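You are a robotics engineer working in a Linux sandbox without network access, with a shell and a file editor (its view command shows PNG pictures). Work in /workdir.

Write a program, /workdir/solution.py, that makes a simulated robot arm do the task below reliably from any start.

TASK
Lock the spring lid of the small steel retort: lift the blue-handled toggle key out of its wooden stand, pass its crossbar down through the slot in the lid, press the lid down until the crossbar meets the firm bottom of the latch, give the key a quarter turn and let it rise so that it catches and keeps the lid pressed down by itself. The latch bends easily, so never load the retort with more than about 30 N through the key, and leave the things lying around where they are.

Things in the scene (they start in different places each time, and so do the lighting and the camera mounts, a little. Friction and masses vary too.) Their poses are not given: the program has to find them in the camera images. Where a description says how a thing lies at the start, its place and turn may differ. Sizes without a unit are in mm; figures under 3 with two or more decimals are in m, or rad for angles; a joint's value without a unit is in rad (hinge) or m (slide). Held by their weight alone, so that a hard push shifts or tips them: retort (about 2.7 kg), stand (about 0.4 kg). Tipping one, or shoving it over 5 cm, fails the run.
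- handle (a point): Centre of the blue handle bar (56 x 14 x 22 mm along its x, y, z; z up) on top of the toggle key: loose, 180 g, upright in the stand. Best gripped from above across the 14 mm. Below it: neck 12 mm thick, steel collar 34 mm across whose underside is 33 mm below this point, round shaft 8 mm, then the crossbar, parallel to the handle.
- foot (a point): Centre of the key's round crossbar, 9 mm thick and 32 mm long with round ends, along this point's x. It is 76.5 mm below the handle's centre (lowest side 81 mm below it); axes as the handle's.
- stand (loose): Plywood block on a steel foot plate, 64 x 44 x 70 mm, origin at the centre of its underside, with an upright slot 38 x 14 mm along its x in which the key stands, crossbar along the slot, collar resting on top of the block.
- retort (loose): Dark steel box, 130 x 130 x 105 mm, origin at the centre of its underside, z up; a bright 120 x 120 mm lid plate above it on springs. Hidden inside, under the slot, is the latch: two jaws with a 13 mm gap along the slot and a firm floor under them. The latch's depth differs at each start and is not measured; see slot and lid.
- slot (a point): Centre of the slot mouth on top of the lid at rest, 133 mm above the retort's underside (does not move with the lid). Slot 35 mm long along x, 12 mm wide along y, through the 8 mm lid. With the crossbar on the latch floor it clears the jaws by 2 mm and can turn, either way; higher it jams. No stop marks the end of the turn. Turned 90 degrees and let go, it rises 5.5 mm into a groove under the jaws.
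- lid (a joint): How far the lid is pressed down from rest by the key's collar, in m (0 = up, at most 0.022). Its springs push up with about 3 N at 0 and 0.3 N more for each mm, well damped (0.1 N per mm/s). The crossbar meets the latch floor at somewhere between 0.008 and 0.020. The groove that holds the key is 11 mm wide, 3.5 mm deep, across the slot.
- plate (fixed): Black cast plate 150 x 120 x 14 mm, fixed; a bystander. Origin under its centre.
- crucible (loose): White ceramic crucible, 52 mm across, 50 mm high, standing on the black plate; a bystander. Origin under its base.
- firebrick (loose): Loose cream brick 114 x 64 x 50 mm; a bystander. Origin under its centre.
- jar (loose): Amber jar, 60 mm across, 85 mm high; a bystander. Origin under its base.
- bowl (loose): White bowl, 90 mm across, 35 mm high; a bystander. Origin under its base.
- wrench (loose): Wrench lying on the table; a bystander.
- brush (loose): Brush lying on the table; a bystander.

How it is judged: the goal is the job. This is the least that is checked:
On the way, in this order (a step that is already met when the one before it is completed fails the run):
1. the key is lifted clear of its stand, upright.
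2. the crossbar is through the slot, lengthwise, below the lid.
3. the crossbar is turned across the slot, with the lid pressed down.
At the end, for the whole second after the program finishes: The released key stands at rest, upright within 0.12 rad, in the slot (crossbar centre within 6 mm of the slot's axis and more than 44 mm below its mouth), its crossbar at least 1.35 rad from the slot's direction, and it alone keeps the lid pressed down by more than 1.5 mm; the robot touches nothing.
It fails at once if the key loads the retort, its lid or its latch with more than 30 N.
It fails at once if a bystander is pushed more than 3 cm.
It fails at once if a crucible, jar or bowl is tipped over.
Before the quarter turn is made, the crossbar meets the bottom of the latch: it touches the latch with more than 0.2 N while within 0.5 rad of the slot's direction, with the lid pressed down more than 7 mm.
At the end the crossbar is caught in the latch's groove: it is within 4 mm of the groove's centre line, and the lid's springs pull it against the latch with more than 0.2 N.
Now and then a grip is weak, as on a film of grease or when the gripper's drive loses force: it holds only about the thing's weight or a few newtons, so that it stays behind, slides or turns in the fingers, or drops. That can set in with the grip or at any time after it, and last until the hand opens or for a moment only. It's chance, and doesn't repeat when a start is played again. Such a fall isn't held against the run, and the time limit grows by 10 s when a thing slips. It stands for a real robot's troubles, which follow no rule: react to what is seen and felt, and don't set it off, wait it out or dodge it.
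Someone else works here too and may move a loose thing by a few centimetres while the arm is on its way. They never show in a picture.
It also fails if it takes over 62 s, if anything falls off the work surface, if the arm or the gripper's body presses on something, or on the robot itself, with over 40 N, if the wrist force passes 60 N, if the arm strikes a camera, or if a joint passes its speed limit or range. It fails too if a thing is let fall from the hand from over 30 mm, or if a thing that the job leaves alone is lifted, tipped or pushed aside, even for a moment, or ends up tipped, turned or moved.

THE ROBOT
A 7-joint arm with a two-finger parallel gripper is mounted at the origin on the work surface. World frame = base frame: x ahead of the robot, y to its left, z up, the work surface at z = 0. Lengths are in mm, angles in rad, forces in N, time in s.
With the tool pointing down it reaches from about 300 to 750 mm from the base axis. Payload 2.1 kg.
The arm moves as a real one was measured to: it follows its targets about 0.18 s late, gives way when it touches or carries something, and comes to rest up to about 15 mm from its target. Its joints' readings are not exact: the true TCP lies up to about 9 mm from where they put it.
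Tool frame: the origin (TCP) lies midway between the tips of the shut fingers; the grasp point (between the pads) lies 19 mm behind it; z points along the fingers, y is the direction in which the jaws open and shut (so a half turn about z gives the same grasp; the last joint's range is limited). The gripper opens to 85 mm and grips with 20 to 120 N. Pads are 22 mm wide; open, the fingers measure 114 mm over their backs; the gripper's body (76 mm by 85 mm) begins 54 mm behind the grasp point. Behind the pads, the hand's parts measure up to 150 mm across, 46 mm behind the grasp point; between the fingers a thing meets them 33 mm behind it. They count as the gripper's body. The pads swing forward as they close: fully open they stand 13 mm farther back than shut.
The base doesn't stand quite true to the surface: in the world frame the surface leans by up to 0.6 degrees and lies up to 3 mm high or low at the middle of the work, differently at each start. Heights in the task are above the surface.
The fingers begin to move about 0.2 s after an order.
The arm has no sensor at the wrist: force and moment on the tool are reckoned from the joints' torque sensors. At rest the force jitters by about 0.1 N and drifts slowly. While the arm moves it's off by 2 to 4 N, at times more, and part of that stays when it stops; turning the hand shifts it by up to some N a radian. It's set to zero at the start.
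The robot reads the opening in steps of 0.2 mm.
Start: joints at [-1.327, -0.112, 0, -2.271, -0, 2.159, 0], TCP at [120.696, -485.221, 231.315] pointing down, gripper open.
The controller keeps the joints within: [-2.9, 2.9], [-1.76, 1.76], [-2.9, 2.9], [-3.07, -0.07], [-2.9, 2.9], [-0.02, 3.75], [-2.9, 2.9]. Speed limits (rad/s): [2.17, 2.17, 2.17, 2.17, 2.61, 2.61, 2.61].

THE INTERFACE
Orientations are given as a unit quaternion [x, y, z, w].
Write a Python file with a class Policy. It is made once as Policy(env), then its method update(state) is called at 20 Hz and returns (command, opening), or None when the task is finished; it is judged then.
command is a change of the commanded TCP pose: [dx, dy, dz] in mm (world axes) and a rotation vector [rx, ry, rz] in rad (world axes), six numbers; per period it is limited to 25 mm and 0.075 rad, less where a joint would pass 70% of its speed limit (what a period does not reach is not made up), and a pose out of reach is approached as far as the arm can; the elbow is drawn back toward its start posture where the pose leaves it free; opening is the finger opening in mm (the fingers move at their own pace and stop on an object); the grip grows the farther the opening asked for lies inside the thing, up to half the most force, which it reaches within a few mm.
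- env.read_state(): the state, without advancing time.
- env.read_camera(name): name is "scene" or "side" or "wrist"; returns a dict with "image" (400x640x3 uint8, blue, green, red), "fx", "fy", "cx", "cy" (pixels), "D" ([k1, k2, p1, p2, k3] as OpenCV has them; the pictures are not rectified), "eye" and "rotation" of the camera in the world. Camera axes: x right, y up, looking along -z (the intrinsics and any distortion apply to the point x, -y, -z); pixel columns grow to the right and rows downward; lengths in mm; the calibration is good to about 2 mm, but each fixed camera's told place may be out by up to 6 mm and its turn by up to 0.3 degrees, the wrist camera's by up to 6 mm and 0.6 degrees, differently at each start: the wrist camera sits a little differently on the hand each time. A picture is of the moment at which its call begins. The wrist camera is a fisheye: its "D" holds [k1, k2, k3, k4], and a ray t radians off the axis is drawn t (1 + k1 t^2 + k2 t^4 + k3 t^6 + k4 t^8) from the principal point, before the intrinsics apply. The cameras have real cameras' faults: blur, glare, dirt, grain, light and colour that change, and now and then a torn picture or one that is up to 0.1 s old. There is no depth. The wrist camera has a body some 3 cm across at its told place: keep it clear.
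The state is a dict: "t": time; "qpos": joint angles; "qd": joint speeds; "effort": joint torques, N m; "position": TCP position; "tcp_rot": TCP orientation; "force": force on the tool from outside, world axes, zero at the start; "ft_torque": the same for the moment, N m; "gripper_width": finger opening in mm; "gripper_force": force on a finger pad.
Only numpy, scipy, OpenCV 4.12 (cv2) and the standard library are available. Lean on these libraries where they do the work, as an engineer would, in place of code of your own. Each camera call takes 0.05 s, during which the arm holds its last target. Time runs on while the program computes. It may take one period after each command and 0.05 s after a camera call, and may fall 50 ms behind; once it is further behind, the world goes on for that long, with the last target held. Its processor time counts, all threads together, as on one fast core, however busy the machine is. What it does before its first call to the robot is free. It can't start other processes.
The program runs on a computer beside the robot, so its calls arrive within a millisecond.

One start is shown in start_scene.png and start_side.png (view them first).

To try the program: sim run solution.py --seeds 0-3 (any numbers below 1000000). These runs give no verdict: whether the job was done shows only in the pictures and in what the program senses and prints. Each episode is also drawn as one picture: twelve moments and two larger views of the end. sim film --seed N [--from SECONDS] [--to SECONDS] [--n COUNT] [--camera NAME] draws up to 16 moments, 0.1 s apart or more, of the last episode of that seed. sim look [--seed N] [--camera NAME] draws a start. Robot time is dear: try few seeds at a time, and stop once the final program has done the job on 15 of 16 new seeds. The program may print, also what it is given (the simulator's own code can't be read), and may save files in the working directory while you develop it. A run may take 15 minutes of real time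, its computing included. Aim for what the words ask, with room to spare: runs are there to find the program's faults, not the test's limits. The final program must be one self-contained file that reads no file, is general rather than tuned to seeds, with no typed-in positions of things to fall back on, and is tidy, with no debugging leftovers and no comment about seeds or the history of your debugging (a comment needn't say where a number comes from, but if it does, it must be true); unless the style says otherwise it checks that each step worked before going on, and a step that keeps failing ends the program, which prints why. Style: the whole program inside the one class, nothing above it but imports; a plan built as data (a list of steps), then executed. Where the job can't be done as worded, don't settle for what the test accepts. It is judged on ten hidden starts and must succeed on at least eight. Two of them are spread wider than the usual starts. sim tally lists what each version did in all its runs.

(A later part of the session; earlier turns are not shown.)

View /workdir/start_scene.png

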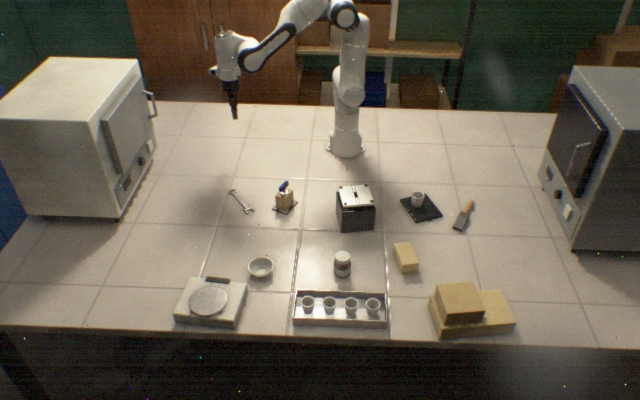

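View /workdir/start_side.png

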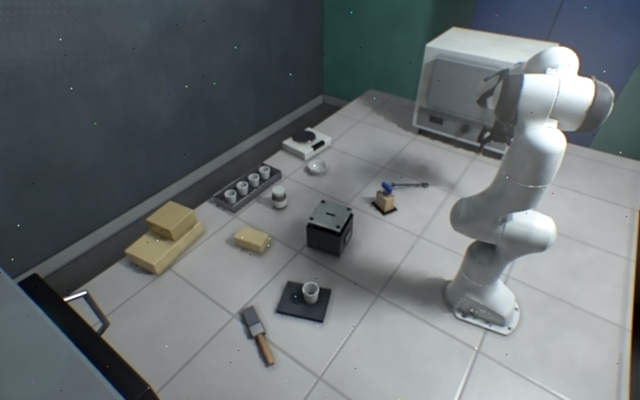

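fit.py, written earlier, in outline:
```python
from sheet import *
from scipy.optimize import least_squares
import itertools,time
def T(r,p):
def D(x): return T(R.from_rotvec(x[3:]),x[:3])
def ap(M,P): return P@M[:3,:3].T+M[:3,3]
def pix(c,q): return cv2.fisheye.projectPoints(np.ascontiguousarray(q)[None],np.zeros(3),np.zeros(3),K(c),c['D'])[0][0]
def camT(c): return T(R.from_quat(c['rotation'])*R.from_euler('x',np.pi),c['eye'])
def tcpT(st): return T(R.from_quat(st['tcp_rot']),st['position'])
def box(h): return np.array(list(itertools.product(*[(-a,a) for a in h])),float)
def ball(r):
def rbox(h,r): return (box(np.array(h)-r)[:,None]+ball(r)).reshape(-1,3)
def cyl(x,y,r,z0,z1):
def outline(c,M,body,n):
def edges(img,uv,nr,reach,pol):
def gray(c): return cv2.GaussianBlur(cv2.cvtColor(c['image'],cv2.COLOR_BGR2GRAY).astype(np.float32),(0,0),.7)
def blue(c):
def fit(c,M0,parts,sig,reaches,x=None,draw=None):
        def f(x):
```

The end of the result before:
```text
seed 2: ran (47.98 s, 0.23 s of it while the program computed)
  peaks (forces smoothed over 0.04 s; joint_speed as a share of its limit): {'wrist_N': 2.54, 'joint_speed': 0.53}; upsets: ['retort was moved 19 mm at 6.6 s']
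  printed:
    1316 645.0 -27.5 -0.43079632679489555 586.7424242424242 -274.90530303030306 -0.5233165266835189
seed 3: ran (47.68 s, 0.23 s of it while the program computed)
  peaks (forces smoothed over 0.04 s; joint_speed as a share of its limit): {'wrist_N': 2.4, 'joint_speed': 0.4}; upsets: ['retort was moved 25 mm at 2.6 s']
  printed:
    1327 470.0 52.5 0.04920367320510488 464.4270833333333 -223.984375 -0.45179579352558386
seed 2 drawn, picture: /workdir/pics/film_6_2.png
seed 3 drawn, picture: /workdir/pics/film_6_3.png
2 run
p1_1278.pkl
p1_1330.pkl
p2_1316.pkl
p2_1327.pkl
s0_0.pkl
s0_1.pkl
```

```bash
cd /workdir; cat > t3.py <<'E'
from fit import *
def findlid(c,la,p):
    o=ortho(c,136,p[0]-130,p[0]+130,p[1]-130,p[1]+130,2)
    g=np.log(cv2.cvtColor(o,cv2.COLOR_BGR2GRAY).astype(np.float32)+10);dk=cv2.GaussianBlur(cv2.morphologyEx(g,cv2.MORPH_BLACKHAT,np.ones((11,11),np.uint8)),(0,0),1.5);best=(0,)
    for a in la+np.arange(-.4,.41,.05):
        sc=1;Mr=np.array([[np.cos(a),-np.sin(a)],[np.sin(a),np.cos(a)]])
        for q in [(50,50),(50,-50),(-50,50),(-50,-50),(-10,0),(10,0)]:
            d=Mr@q/2; sc=sc*cv2.warpAffine(dk,np.float32([[1,0,-d[1]],[0,1,-d[0]]]),dk.shape[::-1])
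        i=np.unravel_index(sc.argmax(),sc.shape)
        if sc[i]>best[0]: best=(sc[i],T(R.from_euler('z',a),[p[0]-130+2*i[0],p[1]-130+2*i[1],136]))
    return best[1]
def fk(q):
    M=np.eye(4)
    for a,d,al,t in zip([0,0,0,82.5,-82.5,0,88],[333,0,316,0,384,0,0],np.array([0,-1,1,1,-1,1,1])*np.pi/2,q):
        M=M@T(R.from_euler('x',al),[a,0,0])@T(R.from_euler('z',t),[0,0,d])
    return M
ALL={}
for f in (1316,1327):
    log,pics=pickle.load(open(f'd/p2_{f}.pkl','rb'));lx,ly,la,*_=[s for t,c,s in pics if t=='coarse'][0]
    obs=[];ims=[]
    for t,c,st in pics:
        if t!='lid':continue
        W=findlid(c,la,(lx,ly));g=gray(c)
        parts=[(g,cyl(x,y,7,0,3),24,1,None) for x in(-50,50) for y in(-50,50)]+[(g,box([17.5,6,0]),30,1,None)]
        M,r,I,o=fit(c,inv(camT(c))@W,parts,np.array([10,10,10,.03,.03,.1]),(8,4,2,2),draw=ims)
        print('%.1f'%st['t'],show(camT(c)@M),round(r.std(),2));obs.append((c,st,o,camT(c)@M))
    E=inv(fk(st['qpos']))@tcpT(st);print(show(E));ALL[f]=obs
    if f==1316: obs=obs[2:]
    X0=inv(tcpT(st))@camT(c);W=obs[-1][3]
    for nm,sj,sk in (('plain',1e-5,1e-3),('joints',.005,1e-3),('joints+K',.005,5)):
        sig=np.array([4,4,4,.02,.02,.02]+[30]*3+[.1]*3+[sj]*7+[sk]*3)
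        def f_(x):
            X=T(R.identity(),x[:3])@X0@D(np.r_[0,0,0,x[3:6]]);o=[]
            for c,st,(Pp,N,U),_ in obs:
                c=dict(c,fx=c['fx']+x[19],fy=c['fy']+x[19],cx=c['cx']+x[20],cy=c['cy']+x[21])
                o.append(((pix(c,ap(inv(fk(st['qpos']+x[12:19])@E@X)@W@D(x[6:12]),Pp))-U)*N).sum(1))
            return np.concatenate(o+[x/sig*2])
        s=least_squares(f_,np.zeros(22),loss='soft_l1',f_scale=1,x_scale=sig);x=s.x
        print(nm,'cam',x[:6],'lid',show(W@D(x[6:12])),x[12:],s.fun.std())
    sheet([cv2.resize(i,(320,320)) for i in ims],5,f'{f}.png')
    for l in [l for l in log if l['mode'][0]>0][::3]: print(l['mode'],l['e'][:3].round(1),(l['e'][3:]*1000).round(),l['force'].round(1))
E
python3 t3.py
```

```text
4.4 [650.316 -43.678 135.688  -0.     -0.028  -0.423] 0.32
5.7 [651.637 -46.781 136.317  -0.008  -0.035  -0.428] 0.38
7.1 [666.363 -52.452 135.94   -0.004  -0.025  -0.422] 0.35
10.1 [661.62  -47.016 136.38   -0.002  -0.022  -0.422] 0.31
11.2 [662.253 -49.446 136.359  -0.006  -0.028  -0.426] 0.37
14.2 [666.438 -52.891 136.275  -0.007  -0.022  -0.423] 0.3
17.3 [662.254 -59.171 136.738  -0.01   -0.026  -0.421] 0.36
20.4 [664.431 -54.6   134.451  -0.009  -0.016  -0.426] 0.35
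22.4 [668.295 -51.356 137.415   0.003  -0.027  -0.417] 0.35
23.9 [665.923 -55.058 133.885  -0.011  -0.033  -0.425] 0.38
25.6 [666.348 -50.311 138.656   0.004  -0.02   -0.418] 0.26
26.8 [658.078 -46.414 143.456   0.037  -0.328  -0.226] 0.69
28.1 [666.565 -54.017 135.665  -0.005  -0.023  -0.422] 0.29
29.1 [667.171 -54.442 137.107  -0.002  -0.022  -0.423] 0.27
30.1 [667.02  -53.021 136.637  -0.012  -0.024  -0.423] 0.3
[ -0.   -0.  280.4   0.   -0.    0. ]
plain cam [-5.957  7.92   0.813 -0.     0.02  -0.031] lid [660.886 -53.211 134.836  -0.002  -0.025  -0.388] [-0.  0.  0. -0.  0. -0. -0.  0. -0.  0.] 1.7188068967643155
joints cam [-5.451  3.592 -0.033  0.001  0.002 -0.019] lid [654.279 -45.936 131.39    0.003  -0.     -0.41 ] [-0.     0.001  0.002 -0.007  0.02  -0.009 -0.001  0.    -0.     0.   ] 1.4934175989932803
joints+K cam [-5.533  3.644 -0.383 -0.002 -0.003 -0.019] lid [654.294 -45.863 131.297   0.004  -0.     -0.41 ] [-0.     0.001  0.003 -0.007  0.02  -0.009 -0.001  0.462 -1.477  0.882] 1.4930737433744055
(0.12, 0, 0) [ 9.8  2.9 -1.4] [ -1.  14. -15.] [-0.5  0.6  0.4]
(0.12, 0, 0) [ 7.7  1.2 -1.8] [ -2.  13. -15.] [-0.  -0.9  0.6]
(0.12, 0, 0) [ 3.6  0.2 -1.3] [ -2.   8. -10.] [0.8 1.  0.4]
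(0.12, 0, 0) [0.6 0.3 0.2] [-2.  3. -5.] [ 0.2 -0.1 -0.6]
(0.12, 0, 0) [-1.4  0.3  1.2] [-3. -0. -2.] [ 0.6  0.6 -0.6]
(0.12, 0, 0) [-2.2  0.   1. ] [-3. -1.  0.] [ 1.1  1.7 -1.3]
(0.12, 0, 0) [-2.4 -0.4  0.5] [-3. -1.  1.] [0.  1.3 0.2]
(0.12, 0, 0) [-2.4 -0.7  0.5] [-3. -1.  1.] [ 0.4  1.6 -0.4]
(0.12, 0, 0) [-2.4 -0.7  0.5] [-3. -1.  1.] [ 0.3  1.6 -0.6]
(0.12, 0, 0) [-2.4 -0.7  0.5] [-3. -1.  1.] [ 0.2  1.5 -0.7]
(0.12, 0, 0) [-2.8 -0.3 -6.7] [-3. -6.  1.] [-0.5  0.5  1.2]
(0.12, 0, 0) [-2.5 -0.4 -7.9] [ -3. -13.   1.] [0.1 1.3 0.3]
(0.12, 0, 0) [-2.  -0.9 -1.5] [ -3. -13.   0.] [0.2 1.  0.5]
(0.12, 0, 0) [-2.4 -1.   1.7] [-3. -9.  0.] [-0.1  0.7  0.9]
(0.12, 0, 0) [-3.1 -1.   3.3] [-3. -5.  0.] [-1.6  0.3 -0.3]
(0.12, 0, 0) [-3.5 -1.   3.9] [-3. -3.  0.] [-0.7 -0.1  0.3]
(0.12, 0, 0) [-3.2 -1.   3.4] [-3. -1.  0.] [-1.   0.1 -0.3]
(0.12, 0, 0) [-2.2 -1.   1.9] [-3. -0.  0.] [-0.3 -0.1  0.8]
(0.12, 0, 0) [-1.1 -0.8  0.3] [-2.  1.  1.] [0.7 0.2 1.2]
(0.12, 0, 0) [-0.2 -0.5 -0.5] [-2.  1.  1.] [ 0.  -0.4 -0.5]
(0.12, 0, 0) [ 1.7 -0.7 -0.2] [-1. -0.  3.] [ 0.6  0.5 -0.6]
(0.12, 0, 0) [ 2.7 -0.8 -0.2] [-0. -0.  5.] [ 0.8  0.1 -0.9]
(0.12, 0, 0) [ 2.7 -0.3 -0.2] [-0. -0.  5.] [ 0.   0.5 -1. ]
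(0.12, 0, 0) [ 2.7 -0.3 -0.2] [-0. -0.  5.] [ 0.3  0.6 -1.4]
(0.12, 0, 0) [ 2.7 -0.3 -0.2] [-0.  0.  5.] [-0.1  0.4 -1. ]
(0.12, 0, 0) [ 2.6 -0.3 -0.2] [-0.  0.  5.] [-0.2  0.5 -1.4]
(0.12, 0, 0) [ 2.6 -0.3 -0.2] [-0.  0.  5.] [ 0.   0.5 -1.3]
(0.12, 0, 0) [ 2.6 -0.3 -0.2] [-0.  0.  5.] [ 0.   0.3 -1.4]
(0.12, 0, 0) [ 2.6 -0.3 -0.2] [-0.  0.  5.] [-0.1  0.2 -1.3]
(0.12, 0, 0) [ 2.6 -0.3 -0.2] [-0.  0.  5.] [ 0.1  0.2 -1.4]
(0.2, 0.6, 0) [-0.2  0.3  5.1] [0. 9. 5.] [-0.4  1.  -0.6]
(0.2, 0.6, 0) [-2.3  0.7  5.9] [ 0. 12.  5.] [-0.4  0.6 -0.5]
(0.2, 0.6, 0) [-1.5  0.1 -2.5] [0. 4. 4.] [-0.4  0.1  0.7]
(0.2, 0.6, 0) [-1.2 -0.4 -4.1] [0. 3. 4.] [ 0.1 -1.  -1.1]
(0.2, 0.6, 0) [-1.1 -0.3 -3.7] [0. 2. 4.] [ 0.9 -0.4 -0.9]
(0.2, 0.6, 0) [-1.  -0.3 -2.3] [ 1. -0.  3.] [ 0.8  0.  -0.4]
(0.2, 0.6, 0) [-0.8 -0.3 -0.9] [ 1. -2.  3.] [ 0.5  0.4 -0. ]
(0.2, 0.6, 0) [-0.7 -0.3 -0.5] [ 1. -3.  3.] [0.9 1.  0.2]
(0.2, 0.6, 0) [-0.6 -0.3 -0.4] [ 1. -3.  2.] [0.7 1.6 0.4]
(0.2, 0.6, 0) [-0.2 -0.3  0.1] [ 1. -4.  1.] [0.4 0.9 0.7]
(0.2, 0.6, 0) [-0.3  0.7 -3.1] [ 0. -5.  0.] [-1.   0.5 -0. ]
(0.2, 0.6, 0) [ 0.2  1.4 -2.6] [ 0. -5. -0.] [ 0.5 -0.2 -0.9]
(0.2, 0.6, 0) [1.  0.5 4.2] [ 0. -3. -2.] [-0.2 -0.4 -0. ]
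(0.2, 0.6, 0) [ 0.9 -0.2  4.5] [ 0. -2. -3.] [-0.6 -0.1  0.6]
(0.2, 0.6, 0) [ 0.6 -0.3  3.2] [ 1.  0. -3.] [-0.2  0.2 -0.4]
(0.2, 0.6, 0) [ 0.3 -0.2  1.3] [ 1.  3. -3.] [0.3 1.2 0.3]
(0.2, 0.6, 0) [ 0.2 -0.2  0.5] [ 1.  4. -3.] [0.4 1.7 0.6]
(0.2, 0.6, 0) [ 0.2 -0.2  0.6] [ 1.  4. -3.] [0.4 1.9 0.4]
(0.2, 0.6, 0) [ 0.2 -0.2  0.6] [ 1.  4. -3.] [-0.1  1.9  0.2]
(0.2, 0.6, 0) [0.2 0.  0.6] [ 1.  4. -2.] [-0.2  1.  -0.3]
(0.2, 0.6, 0) [ 1.3 -0.4 -0.4] [ 1.  3. -1.] [-0.6  0.7 -1. ]
(0.2, 0.6, 0) [ 2.2 -0.5 -1.2] [2. 3. 1.] [-1.   1.5 -1.4]
(0.2, 0.6, 0) [ 2.3  0.3 -2.5] [3. 1. 2.] [-0.8  0.6 -0.8]
(0.2, 0.6, 0) [ 1.5  0.4 -2.3] [3. 1. 2.] [ 0.1 -1.1 -0. ]
(0.2, 0.6, 0) [ 0.8  0.4 -0.2] [ 3. -1.  2.] [ 1.2  0.6 -0.7]
(0.2, 0.6, 0) [0.2 0.4 1. ] [ 3. -2.  2.] [-0.9  0.7 -1.3]
(0.2, 0.6, 0) [-0.4  0.4  0.3] [ 3. -0.  2.] [-0.9  1.3 -1.3]
(0.2, 0.6, 0) [-0.8  0.4 -0.2] [3. 1. 2.] [-0.8  1.3 -1.1]
(0.2, 0.6, 0) [-0.8  0.4 -0.2] [3. 1. 1.] [-0.6  1.4 -1.5]
(0.2, 0.6, 0) [-0.7  0.4 -0.2] [3. 0. 0.] [-0.4  0.8 -1. ]
(0.15, 0.3, 3) [-0.5  0.9  5.1] [ 3. -2. -0.] [ 0.7  0.7 -1.9]
(0.15, 0.3, 3) [-2.4  1.5  5.8] [ 3.  3. -0.] [-0.7 -0.1  0.3]
(0.15, 0.3, 3) [-1.6  1.5 -0.8] [ 3. -2. -5.] [-0.9  0.  -0.3]
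(0.15, 0.3, 3) [-1.   1.3 -2.4] [ 3. -3. -6.] [-0.9  1.7 -0.2]
(0.15, 0.3, 3) [-0.8  1.2 -2.3] [ 3. -3. -7.] [-0.1  1.4  0.1]
(0.15, 0.3, 3) [-0.6  1.2 -2.2] [ 3. -4. -8.] [-0.7  0.7  1. ]
(0.15, 0.3, 3) [-0.7  1.  -2.2] [ 3. -4. -8.] [0.4 0.5 0.9]
(0.15, 0.3, 3) [-0.8  0.9 -2.2] [ 2. -4. -8.] [0.6 0.4 1.8]
(0.15, 0.3, 3) [-0.9  0.9 -1.5] [ 2. -3. -7.] [-1.3  0.3 -0.4]
(0.15, 0.3, 3) [-1.3  0.7 -0.8] [ 2. -1. -7.] [-1.7 -0.4  0.6]
(0.15, 0.3, 3) [-0.8  1.4 -3.1] [ 1. -4. -4.] [1.5 0.6 1.7]
(0.15, 0.3, 3) [-1.   2.3 -3. ] [ 1. -2. -4.] [ 0.4 -0.3  0. ]
(0.15, 0.3, 3) [1.  0.4 2.9] [-0. -6. -4.] [-0.4  1.  -0.7]
(0.15, 0.3, 3) [-0.  -0.2  3.7] [-1. -1. -2.] [0.6 1.  2.1]
(0.15, 0.3, 3) [-0.9 -0.6  3.1] [-1.  2.  0.] [ 0.3 -0.3 -0.7]
(0.15, 0.3, 3) [-1.2 -1.   2.7] [-1.  3. -0.] [ 0.1 -0.5 -1.4]
(0.15, 0.3, 3) [-1.3 -1.1  1.7] [-1.  4.  1.] [ 0.5 -0.1 -1.1]
(0.15, 0.3, 3) [-1.  -1.2  0.6] [-1.  5.  2.] [-1.2  0.3 -0.4]
(0.15, 0.3, 3) [-1.  -1.1  0.2] [-1.  5.  3.] [-0.7  0.4  0.2]
(0.15, 0.3, 3) [-0.5 -0.9  0.1] [-1.  3.  3.] [ 0.   0.7 -0.7]
(0.15, 0.3, 3) [ 1.1 -2.1 -0.3] [-1.  2.  4.] [-0.5  1.3  0. ]
(0.15, 0.3, 3) [ 2.1 -2.4 -0.3] [-1.  2.  5.] [-0.3  0.9 -0.3]
(0.15, 0.3, 3) [ 2.8 -1.3 -0.1] [-1. -1.  6.] [-0.6  1.5 -0.6]
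(0.15, 0.3, 3) [ 3.1 -0.3 -0.2] [-1. -2.  7.] [0.4 0.6 0.3]
(0.15, 0.3, 3) [ 3.   0.4 -0.3] [-0. -1.  7.] [ 1.3 -0.1 -0.6]
(0.15, 0.3, 3) [ 2.8  0.6 -0.8] [-1. -1.  4.] [-0.3  0.4 -0.9]
(0.15, 0.3, 3) [ 2.3  0.6 -1.3] [-1. -0.  2.] [ 1.3 -1.1 -0.3]
(0.15, 0.3, 3) [ 2.1  0.5 -1.4] [-1. -1.  1.] [ 0.4  0.3 -0.9]
(0.15, 0.3, 3) [ 1.6  0.5 -1.4] [-1.  0. -0.] [ 1.   0.4 -0.6]
(0.15, 0.3, 3) [ 0.9  0.4 -0.9] [-1. -0. -1.] [ 1.4  0.3 -1.2]
4.1 [463.342  69.454 135.919  -0.02   -0.029   0.075] 0.21
5.4 [465.253  65.42  135.454  -0.023  -0.03    0.07 ] 0.23
6.8 [463.067  70.375 135.454  -0.024  -0.026   0.076] 0.36
9.8 [461.409  69.668 135.815  -0.009  -0.028   0.076] 0.4
10.9 [463.192  67.27  135.894  -0.011  -0.025   0.072] 0.27
13.9 [463.523  69.644 135.699  -0.022  -0.028   0.075] 0.31
17.0 [464.454  67.852 135.637  -0.02   -0.025   0.075] 0.33
20.1 [461.649  66.416 134.897  -0.022  -0.017   0.072] 0.29
22.1 [464.969  72.583 135.306  -0.021  -0.039   0.08 ] 0.34
23.6 [464.763  67.553 134.138  -0.022  -0.036   0.077] 0.22
25.3 [462.109  72.356 136.814  -0.015  -0.031   0.076] 0.31
26.5 [463.964  70.385 136.529  -0.019  -0.034   0.076] 0.38
27.8 [463.511  68.295 134.481  -0.02   -0.024   0.074] 0.39
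28.8 [464.455  68.331 136.823  -0.017  -0.032   0.075] 0.3
29.8 [463.68   69.754 135.78   -0.024  -0.028   0.075] 0.28
[  0.   -0.  280.4   0.    0.   -0. ]
plain cam [-0.13   9.992  7.333  0.004  0.035 -0.009] lid [462.473  67.835 128.06    0.005  -0.025   0.092] [-0.  0.  0. -0.  0. -0. -0. -0. -0. -0.] 1.1565397307216256
joints cam [-0.115  3.66   3.21   0.004  0.009 -0.012] lid [454.966  73.742 129.099   0.     -0.009   0.082] [-0.    -0.001  0.004 -0.008  0.019 -0.009 -0.001  0.    -0.    -0.   ] 0.3993090776164186
joints+K cam [-0.182  3.769  3.048  0.005  0.002 -0.012] lid [454.971  73.802 129.108  -0.     -0.009   0.082] [-0.    -0.001  0.004 -0.008  0.019 -0.009 -0.001  0.223 -2.181 -0.214] 0.39757112677127526
(0.12, 0, 0) [ 6.8  7.6 -0.5] [  6.  22. -15.] [-2.2 -1.2 -2.7]
(0.12, 0, 0) [ 4.7  5.7 -0.9] [  6.  20. -15.] [-1.9  0.5 -1.6]
(0.12, 0, 0) [ 1.6  3.6 -0.6] [  6.  13. -12.] [-1.9  0.3 -1.6]
(0.12, 0, 0) [-0.4  2.6  0.4] [ 7.  5. -7.] [-1.8 -0.3 -0.2]
(0.12, 0, 0) [-1.5  1.8  0.9] [ 7.  1. -4.] [-0.8 -0.2 -1.7]
(0.12, 0, 0) [-1.7  0.9  0.8] [ 6. -1. -2.] [-1.2 -1.6 -1.3]
(0.12, 0, 0) [-1.6  0.1  0.5] [ 3. -2. -0.] [-1.3 -0.8 -2.2]
(0.12, 0, 0) [-1.5 -0.4  0.5] [ 2. -2.  0.] [-1.7 -0.4 -1.9]
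(0.12, 0, 0) [-1.5 -0.6  0.5] [ 1. -2.  1.] [-1.8 -1.  -1.7]
(0.12, 0, 0) [-1.5 -0.7  0.5] [ 1. -2.  1.] [-1.7 -1.4 -1.5]
(0.12, 0, 0) [-2.2 -0.5 -7. ] [ 1. -7.  0.] [-3.7 -1.1 -1.8]
(0.12, 0, 0) [-2.1 -0.6 -9.1] [  1. -15.  -1.] [-1.9 -0.8 -1.6]
(0.12, 0, 0) [-1.7 -1.  -2.8] [  1. -16.  -1.] [-1.5 -1.3 -2.1]
(0.12, 0, 0) [-1.7 -1.   0.4] [  1. -12.  -1.] [-1.9 -0.3 -0.3]
(0.12, 0, 0) [-1.9 -1.   2. ] [ 0. -8. -1.] [-0.8 -1.2 -1. ]
(0.12, 0, 0) [-2.2 -1.   2.9] [-0. -5. -0.] [-0.8  0.6 -0.7]
(0.12, 0, 0) [-2.4 -1.   3.2] [-0. -4. -0.] [-0.9  0.5 -0.4]
(0.12, 0, 0) [-2.5 -1.1  3.1] [-1. -4.  0.] [-0.7  0.6 -0.5]
(0.12, 0, 0) [-2.3 -1.   2.6] [-1. -3.  0.] [-1.9  0.1 -1.6]
(0.12, 0, 0) [-1.8 -0.9  1.5] [-1. -1.  0.] [-2.1 -0.  -2.6]
(0.12, 0, 0) [ 0.4 -0.9 -0.3] [-1.  2.  3.] [-0.5  0.4 -2.5]
(0.12, 0, 0) [ 1.3 -1.  -0.3] [-1.  2.  6.] [-0.4 -0.  -1.5]
(0.12, 0, 0) [ 1.2 -0.5 -0.3] [-1.  2.  7.] [-0.9  0.7 -1.7]
(0.12, 0, 0) [ 1.2 -0.4 -0.3] [-1.  2.  7.] [-0.4  1.  -1.9]
(0.12, 0, 0) [ 1.2 -0.4 -0.3] [-1.  2.  7.] [-0.8  0.7 -1.8]
(0.12, 0, 0) [ 1.2 -0.4 -0.3] [-1.  2.  7.] [-0.6  0.7 -2. ]
(0.12, 0, 0) [ 1.2 -0.4 -0.3] [-1.  2.  7.] [-0.3  0.6 -1.9]
(0.12, 0, 0) [ 1.2 -0.4 -0.3] [-1.  2.  7.] [-0.6  0.5 -2.1]
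(0.12, 0, 0) [ 1.2 -0.4 -0.3] [-1.  2.  7.] [-0.7  0.6 -2.1]
(0.12, 0, 0) [ 1.2 -0.4 -0.3] [-1.  2.  7.] [-0.8  0.6 -2. ]
(0.2, 0.6, 0) [ 0.8 -0.   7.3] [-2.  6.  7.] [-1.6  0.1 -2.2]
(0.2, 0.6, 0) [0.3 0.1 8.1] [-2.  8.  6.] [-2.3 -0.5 -2.3]
(0.2, 0.6, 0) [ 0.1 -0.5 -3.3] [-2.  5.  5.] [-2.  -0.1 -1.4]
(0.2, 0.6, 0) [-0.  -0.7 -6.1] [-1.  5.  5.] [-2.3 -0.3 -2.1]
(0.2, 0.6, 0) [ 0.2 -0.6 -4.8] [-1.  2.  5.] [-2.1 -0.  -1.2]
(0.2, 0.6, 0) [ 0.7 -0.6 -2.1] [-1. -3.  4.] [-1.1 -1.2 -0.9]
(0.2, 0.6, 0) [ 1.  -0.4 -0.3] [-0. -6.  2.] [-1.3 -1.9 -1.7]
(0.2, 0.6, 0) [ 1.  -0.2 -0.2] [-0. -7.  1.] [-1.8 -1.6 -1. ]
(0.2, 0.6, 0) [ 0.7 -0.2 -0.3] [-0. -6.  1.] [-1.  -0.5 -0.9]
(0.2, 0.6, 0) [-0.  -0.3 -0.5] [-1. -3.  1.] [-1.3 -0.9 -0.7]
(0.2, 0.6, 0) [-1.3  0.6 -5.2] [-1.  1.  0.] [-2.1 -2.1 -1.1]
(0.2, 0.6, 0) [-1.   1.  -3.8] [-1. -1. -2.] [-1.4 -1.6 -1.7]
(0.2, 0.6, 0) [0.5 0.  5.1] [-1. -4. -4.] [-3.  0. -2.]
(0.2, 0.6, 0) [ 0.5 -0.3  5.7] [-1. -3. -4.] [-2.1 -1.3 -1.1]
(0.2, 0.6, 0) [ 0.3 -0.3  4.7] [-1. -1. -4.] [-2.  -3.  -1.5]
(0.2, 0.6, 0) [-0.3 -0.4  2.3] [-2.  4. -4.] [-1.5 -1.9 -1.9]
(0.2, 0.6, 0) [-0.7 -0.4  0.6] [-2.  7. -4.] [-1.4 -1.6 -1.8]
(0.2, 0.6, 0) [-0.7 -0.4  0.5] [-2.  7. -4.] [-0.8 -1.1 -1.8]
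(0.2, 0.6, 0) [-0.2 -0.3  0.6] [-2.  5. -4.] [-1.7 -1.5 -1.5]
(0.2, 0.6, 0) [ 0.6 -0.2  0.8] [-1.  2. -4.] [-1.2 -0.3 -1.1]
(0.2, 0.6, 0) [ 1.  -0.9 -0.4] [-2.  2. -2.] [-1.2  0.7 -1.7]
(0.2, 0.6, 0) [ 1.5 -1.  -0.9] [-2.  3.  0.] [-1.8 -0.4  1. ]
(0.2, 0.6, 0) [ 1.2 -0.1 -1.5] [-2.  2.  2.] [-1.8 -1.4 -0.1]
(0.2, 0.6, 0) [ 1.1  0.  -1.7] [-2.  2.  3.] [-2.8 -1.2 -0.2]
(0.2, 0.6, 0) [ 1.2  0.  -1.6] [-2.  2.  2.] [-2.3 -1.1 -0.3]
(0.2, 0.6, 0) [ 1.2  0.  -1.2] [-2.  1.  3.] [-2.5 -0.9 -0.8]
(0.2, 0.6, 0) [ 1.  -0.  -0.4] [-2. -0.  3.] [-2.5 -1.7 -1.7]
(0.2, 0.6, 0) [ 0.4 -0.1  0. ] [-2. -1.  3.] [-2.2 -2.3 -1. ]
(0.2, 0.6, 0) [-0.  -0.2 -0. ] [-2. -1.  2.] [-2.6 -1.7 -1.1]
(0.2, 0.6, 0) [-0.1 -0.1 -0.1] [-1. -0.  2.] [-3.  -1.  -0.8]
(0.15, 0.3, 3) [-1.2  0.4  4.9] [-0. -2.  1.] [-1.4 -0.5 -3.1]
(0.15, 0.3, 3) [-3.2  0.4  6.2] [ 0. -6.  1.] [-0.9 -1.1 -2.8]
(0.15, 0.3, 3) [-4.5  0.4  0.7] [ 2. -1. -1.] [-0.6 -0.  -2. ]
(0.15, 0.3, 3) [-3.6  0.2 -1.2] [ 2. -2. -2.] [-2.4 -0.3 -1.2]
(0.15, 0.3, 3) [-2.7  0.1 -1.5] [ 3. -5. -3.] [-1.8 -1.1 -0.4]
(0.15, 0.3, 3) [-2.5 -0.  -1.6] [ 3. -5. -3.] [-1.8 -0.8 -1.3]
(0.15, 0.3, 3) [-2.3  0.  -1.8] [ 3. -5. -3.] [-2.2 -2.1 -1.2]
(0.15, 0.3, 3) [-1.9  0.1 -1.6] [ 3. -5. -3.] [-1.  -0.9 -2.4]
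(0.15, 0.3, 3) [-1.2  0.2 -1.2] [ 3. -6. -3.] [-0.7  0.4 -2.2]
(0.15, 0.3, 3) [ 0.   0.3 -0.6] [ 3. -6. -3.] [-0.8  0.6 -2.3]
(0.15, 0.3, 3) [ 0.8  1.6 -4.6] [ 2. -3. -2.] [-0.8  0.1 -1.2]
(0.15, 0.3, 3) [ 3.1  2.6 -5.7] [ 3. -5. -3.] [-2.1 -1.2  0.2]
(0.15, 0.3, 3) [ 3.6  2.1 -0.3] [ 2.  1. -2.] [-1.9 -2.  -1.9]
(0.15, 0.3, 3) [2.7 1.2 0.7] [ 1.  4. -3.] [-1.7 -0.  -0.7]
(0.15, 0.3, 3) [2.7 0.5 0.7] [ 1.  5. -2.] [-2.9 -1.5 -2.2]
(0.15, 0.3, 3) [2.4 0.1 0.8] [ 1.  6. -1.] [-3.5 -0.3 -2.2]
(0.15, 0.3, 3) [2.4 0.1 1. ] [1. 5. 1.] [-2.7 -0.1 -1.1]
(0.15, 0.3, 3) [2.5 0.1 1.3] [1. 5. 0.] [-3.1 -0.5 -1.2]
(0.15, 0.3, 3) [ 1.7 -0.   1.2] [1. 5. 1.] [-1.4 -0.1 -1.3]
(0.15, 0.3, 3) [ 1.3 -0.1  1. ] [1. 5. 2.] [-2.7 -0.5 -1.5]
(0.15, 0.3, 3) [ 0.4 -1.8  0.4] [1. 4. 2.] [-2.3 -0.5 -2.1]
(0.15, 0.3, 3) [ 0.9 -3.1  0.2] [1. 3. 2.] [-3.   0.5 -2.2]
(0.15, 0.3, 3) [-0.1 -1.3  0.1] [1. 3. 5.] [-1.5 -1.5 -2.2]
(0.15, 0.3, 3) [-0.6 -0.3  0. ] [1. 1. 5.] [-1.6  0.  -2.5]
(0.15, 0.3, 3) [-0.6  0.1  0.1] [ 1. -0.  3.] [-1.1  0.4 -1.9]
(0.15, 0.3, 3) [-0.5  0.4  0.1] [ 2. -1.  3.] [-2.6  0.3 -2.5]
(0.15, 0.3, 3) [-0.6  0.6  0.1] [ 2. -1.  1.] [-1.9  0.8 -2.3]
(0.15, 0.3, 3) [-0.6  0.7  0.1] [ 2. -2. -1.] [-1.3  0.3 -1.7]
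(0.15, 0.3, 3) [-0.5  0.7  0.1] [ 2. -2. -2.] [-2.1 -0.4 -2. ]
(0.15, 0.3, 3) [-0.5  0.7  0.1] [ 2. -2. -2.] [-1.9 -0.5 -1.8]
```

```bash
cd /workdir; cat > t4.py <<'E'
exec(open('t3.py').read().split('ALL={}')[0])
E_=T(R.identity(),[0,0,280.4])
S=[]
for f,nm in ((1316,'p2'),(1327,'p2'),(1330,'p1'),(1278,'p1')):
    log,pics=pickle.load(open(f'd/{nm}_{f}.pkl','rb'))
    lx,ly,la={1330:(555,-10,-.49),1278:(665,60,.44)}.get(f) or [s for t,c,s in pics if t=='coarse'][0][:3]
    obs=[]
    for t,c,st in pics:
        if t not in('lid','l230','l200','l200r','over') or len(c['D'])!=4:continue
        if f==1316 and st['t']<7: continue
        W=findlid(c,la,(lx,ly));g=gray(c)
        parts=[(g,cyl(x,y,7,0,3),24,1,None) for x in(-50,50) for y in(-50,50)]+[(g,box([17.5,6,0]),30,1,None)]
        M,r,I,o=fit(c,inv(camT(c))@W,parts,np.array([10,10,10,.03,.03,.1]),(8,4,2,2))
        if abs(show(camT(c)@M)[4])<.1: obs.append((c,st,o));Wl=camT(c)@M
    S.append((f,obs,Wl,[c for t,c,st in pics if t=='start' and len(c['D'])==4][0]))
X0=inv(tcpT(obs[0][1]))@camT(obs[0][0])
sig=np.array(([4,4,4,.006,.006,.006]+[30]*3+[.1]*3)*4+[.01]*7)
def XX(y): return T(R.identity(),y[:3])@X0@D(np.r_[0,0,0,y[3:6]])
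def f_(x):
    o=[]
    for i,(f,obs,W,_) in enumerate(S):
        y=x[12*i:12*i+12];X=XX(y)
        for c,st,(Pp,N,U) in obs: o.append(((pix(c,ap(inv(fk(st['qpos']+x[48:])@E_@X)@W@D(y[6:]),Pp))-U)*N).sum(1))
    return np.concatenate(o+[x/sig*2])
s=least_squares(f_,np.zeros(55),loss='soft_l1',f_scale=1,x_scale=sig);x=s.x
print(x[48:].round(4).tolist(),s.fun.std());ims=[];CAL={}
for i,(f,obs,W,c) in enumerate(S):
    y=x[12*i:12*i+12];print(f,y[:6],show(W@D(y[6:])));X=XX(y);CAL[f]=X
    # pad inner faces unprojected
    for sy in(-1,1):
        xs,zs=np.meshgrid(np.arange(-20,20,.1),np.arange(0,-60,-.1))
        uv=pix(c,ap(inv(X),np.c_[xs.ravel(),0*xs.ravel()+sy*42.5,zs.ravel()])).reshape(*xs.shape,2).astype(np.float32)
        im=cv2.remap(gam(c['image']),uv[...,0],uv[...,1],cv2.INTER_CUBIC)
        for v in(90,310): cv2.line(im,(v,0),(v,599),(0,255,0))
        cv2.line(im,(0,130),(399,130),(0,255,0));ims.append(im)
sheet(ims,4);pickle.dump((x[48:],CAL),open('cal.pkl','wb'))
E
python3 t4.py
cat > t5.py <<'E'
exec(open('t3.py').read().split('ALL={}')[0])
E_=T(R.identity(),[0,0,280.4]);q0=np.array([-1.327,-0.112,0,-2.271,0,2.159,0])
def jac(q):
    M=np.eye(4);Z=[];O=[]
    for a,d,al,t in zip([0,0,0,82.5,-82.5,0,88],[333,0,316,0,384,0,0],np.array([0,-1,1,1,-1,1,1])*np.pi/2,q):
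        M=M@T(R.from_euler('x',al),[a,0,0])@T(R.from_euler('z',t),[0,0,d]);Z.append(M[:3,2]);O.append(M[:3,3])
    p=(M@E_)[:3,3];return np.vstack([np.cross(Z,p-np.array(O)).T/1000,np.array(Z).T])
log,pics=pickle.load(open('d/p2_1327.pkl','rb'))
t=np.array([l['t'] for l in log]);q=np.array([l['qpos'] for l in log]);qd=np.array([l['qd'] for l in log])
e=np.array([np.linalg.pinv(jac(l['qpos']))@np.r_[(l['cp']-l['position'])/1000,(R.from_quat(l['cr'])*R.from_quat(l['tcp_rot']).inv()).as_rotvec()] for l in log])
print(q[::100]);print(np.diff(t)[:20])
ims=[]
for j in range(7):
    im=np.full((400,400,3),255,np.uint8);cv2.line(im,(200,0),(200,400),(0,0,0));cv2.line(im,(0,200),(400,200),(0,0,0))
    for a,b in zip(e[:-2,j],qd[2:,j]): cv2.circle(im,(int(200+a*4000),int(200-b*1000)),1,(255,0,0),-1)
    ims.append(im)
    u=q[:,j]+e[:,j];n=len(u);k=np.arange(8,n-1);k=k[np.abs(qd[k,j])>.02]
    A=np.c_[q[k,j]-q[k-1,j],np.stack([u[k-i]-q[k,j] for i in range(4)],1),np.sign(qd[k,j])];y=q[k+1,j]-q[k,j]
    w=np.linalg.lstsq(A,y,rcond=None)[0];print(j,w,'dead',-w[-1]/w[1:5].sum(),(A@w-y).std())
sheet(ims,4,'a.png')
E
python3 t5.py
```

View /workdir/m.png

View /workdir/a.png

```text
[-0.0017, -0.001, 0.0038, -0.0074, 0.0197, -0.0091, -0.0155] 0.37776617769162707
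1316 [-5.248  2.548  0.103  0.001 -0.002 -0.004] [654.305 -46.002 132.334   0.005  -0.001  -0.411]
1327 [0.07  2.436 3.249 0.004 0.004 0.002] [455.234  73.125 129.232   0.     -0.009   0.08 ]
1330 [-4.291  3.727  0.186  0.001  0.004  0.001] [546.885  -7.6   138.038   0.004   0.001  -0.482]
1278 [-3.306 -1.815  0.39   0.002  0.003  0.001] [657.028  66.325 133.68    0.008  -0.001   0.451]
[[-1.327 -0.113  0.    -2.27   0.     2.159  0.   ]
 [-0.144 -0.269  0.21  -2.144  0.073  1.895 -0.023]
 [ 0.076 -0.242  0.017 -2.225  0.016  2.    -1.235]
 [ 0.025 -0.143  0.065 -2.349  0.016  2.201  0.907]
 [ 0.098 -0.161 -0.085 -2.369  0.214  2.192 -0.178]
 [ 0.117 -0.256  0.064 -2.454 -0.014  2.298  0.123]
 [ 0.102 -0.08   0.024 -2.213 -0.006  2.132  0.076]
 [ 0.109 -0.091  0.017 -2.225  0.003  2.14   0.081]
 [ 0.115 -0.066  0.009 -2.249  0.001  2.183  0.076]
 [ 0.123 -0.063  0.001 -2.246 -0.002  2.181  0.073]]
[0.433 0.05  0.05  0.05  0.05  0.05  0.05  0.05  0.05  0.05  0.05  0.05  0.05  0.05  0.05  0.05  0.05  0.05  0.05  0.05 ]
0 [ 0.705 -0.153  0.38  -0.018 -0.186  0.   ] dead -0.006433988708336025 0.0008103341682920026
1 [ 0.803  0.004 -0.054  0.288 -0.226 -0.   ] dead 0.024783694601144497 0.0009284488184756095
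2 [ 0.635  0.017  0.049  0.194 -0.261  0.   ] dead 0.04616567909341695 0.0006839783965997918
3 [ 0.769  0.068 -0.074  0.178 -0.158 -0.   ] dead 0.03473046897140724 0.0009617528460458803
4 [ 0.684  0.06  -0.011  0.162 -0.206 -0.   ] dead 0.03964128245578443 0.0004669029396268841
5 [ 0.685  0.022  0.035  0.175 -0.209 -0.001] dead 0.028852113915310285 0.0008653051934846861
6 [ 0.689 -0.178  0.53  -0.213 -0.14   0.   ] dead 0.019109577087146473 0.000561884702569195
```

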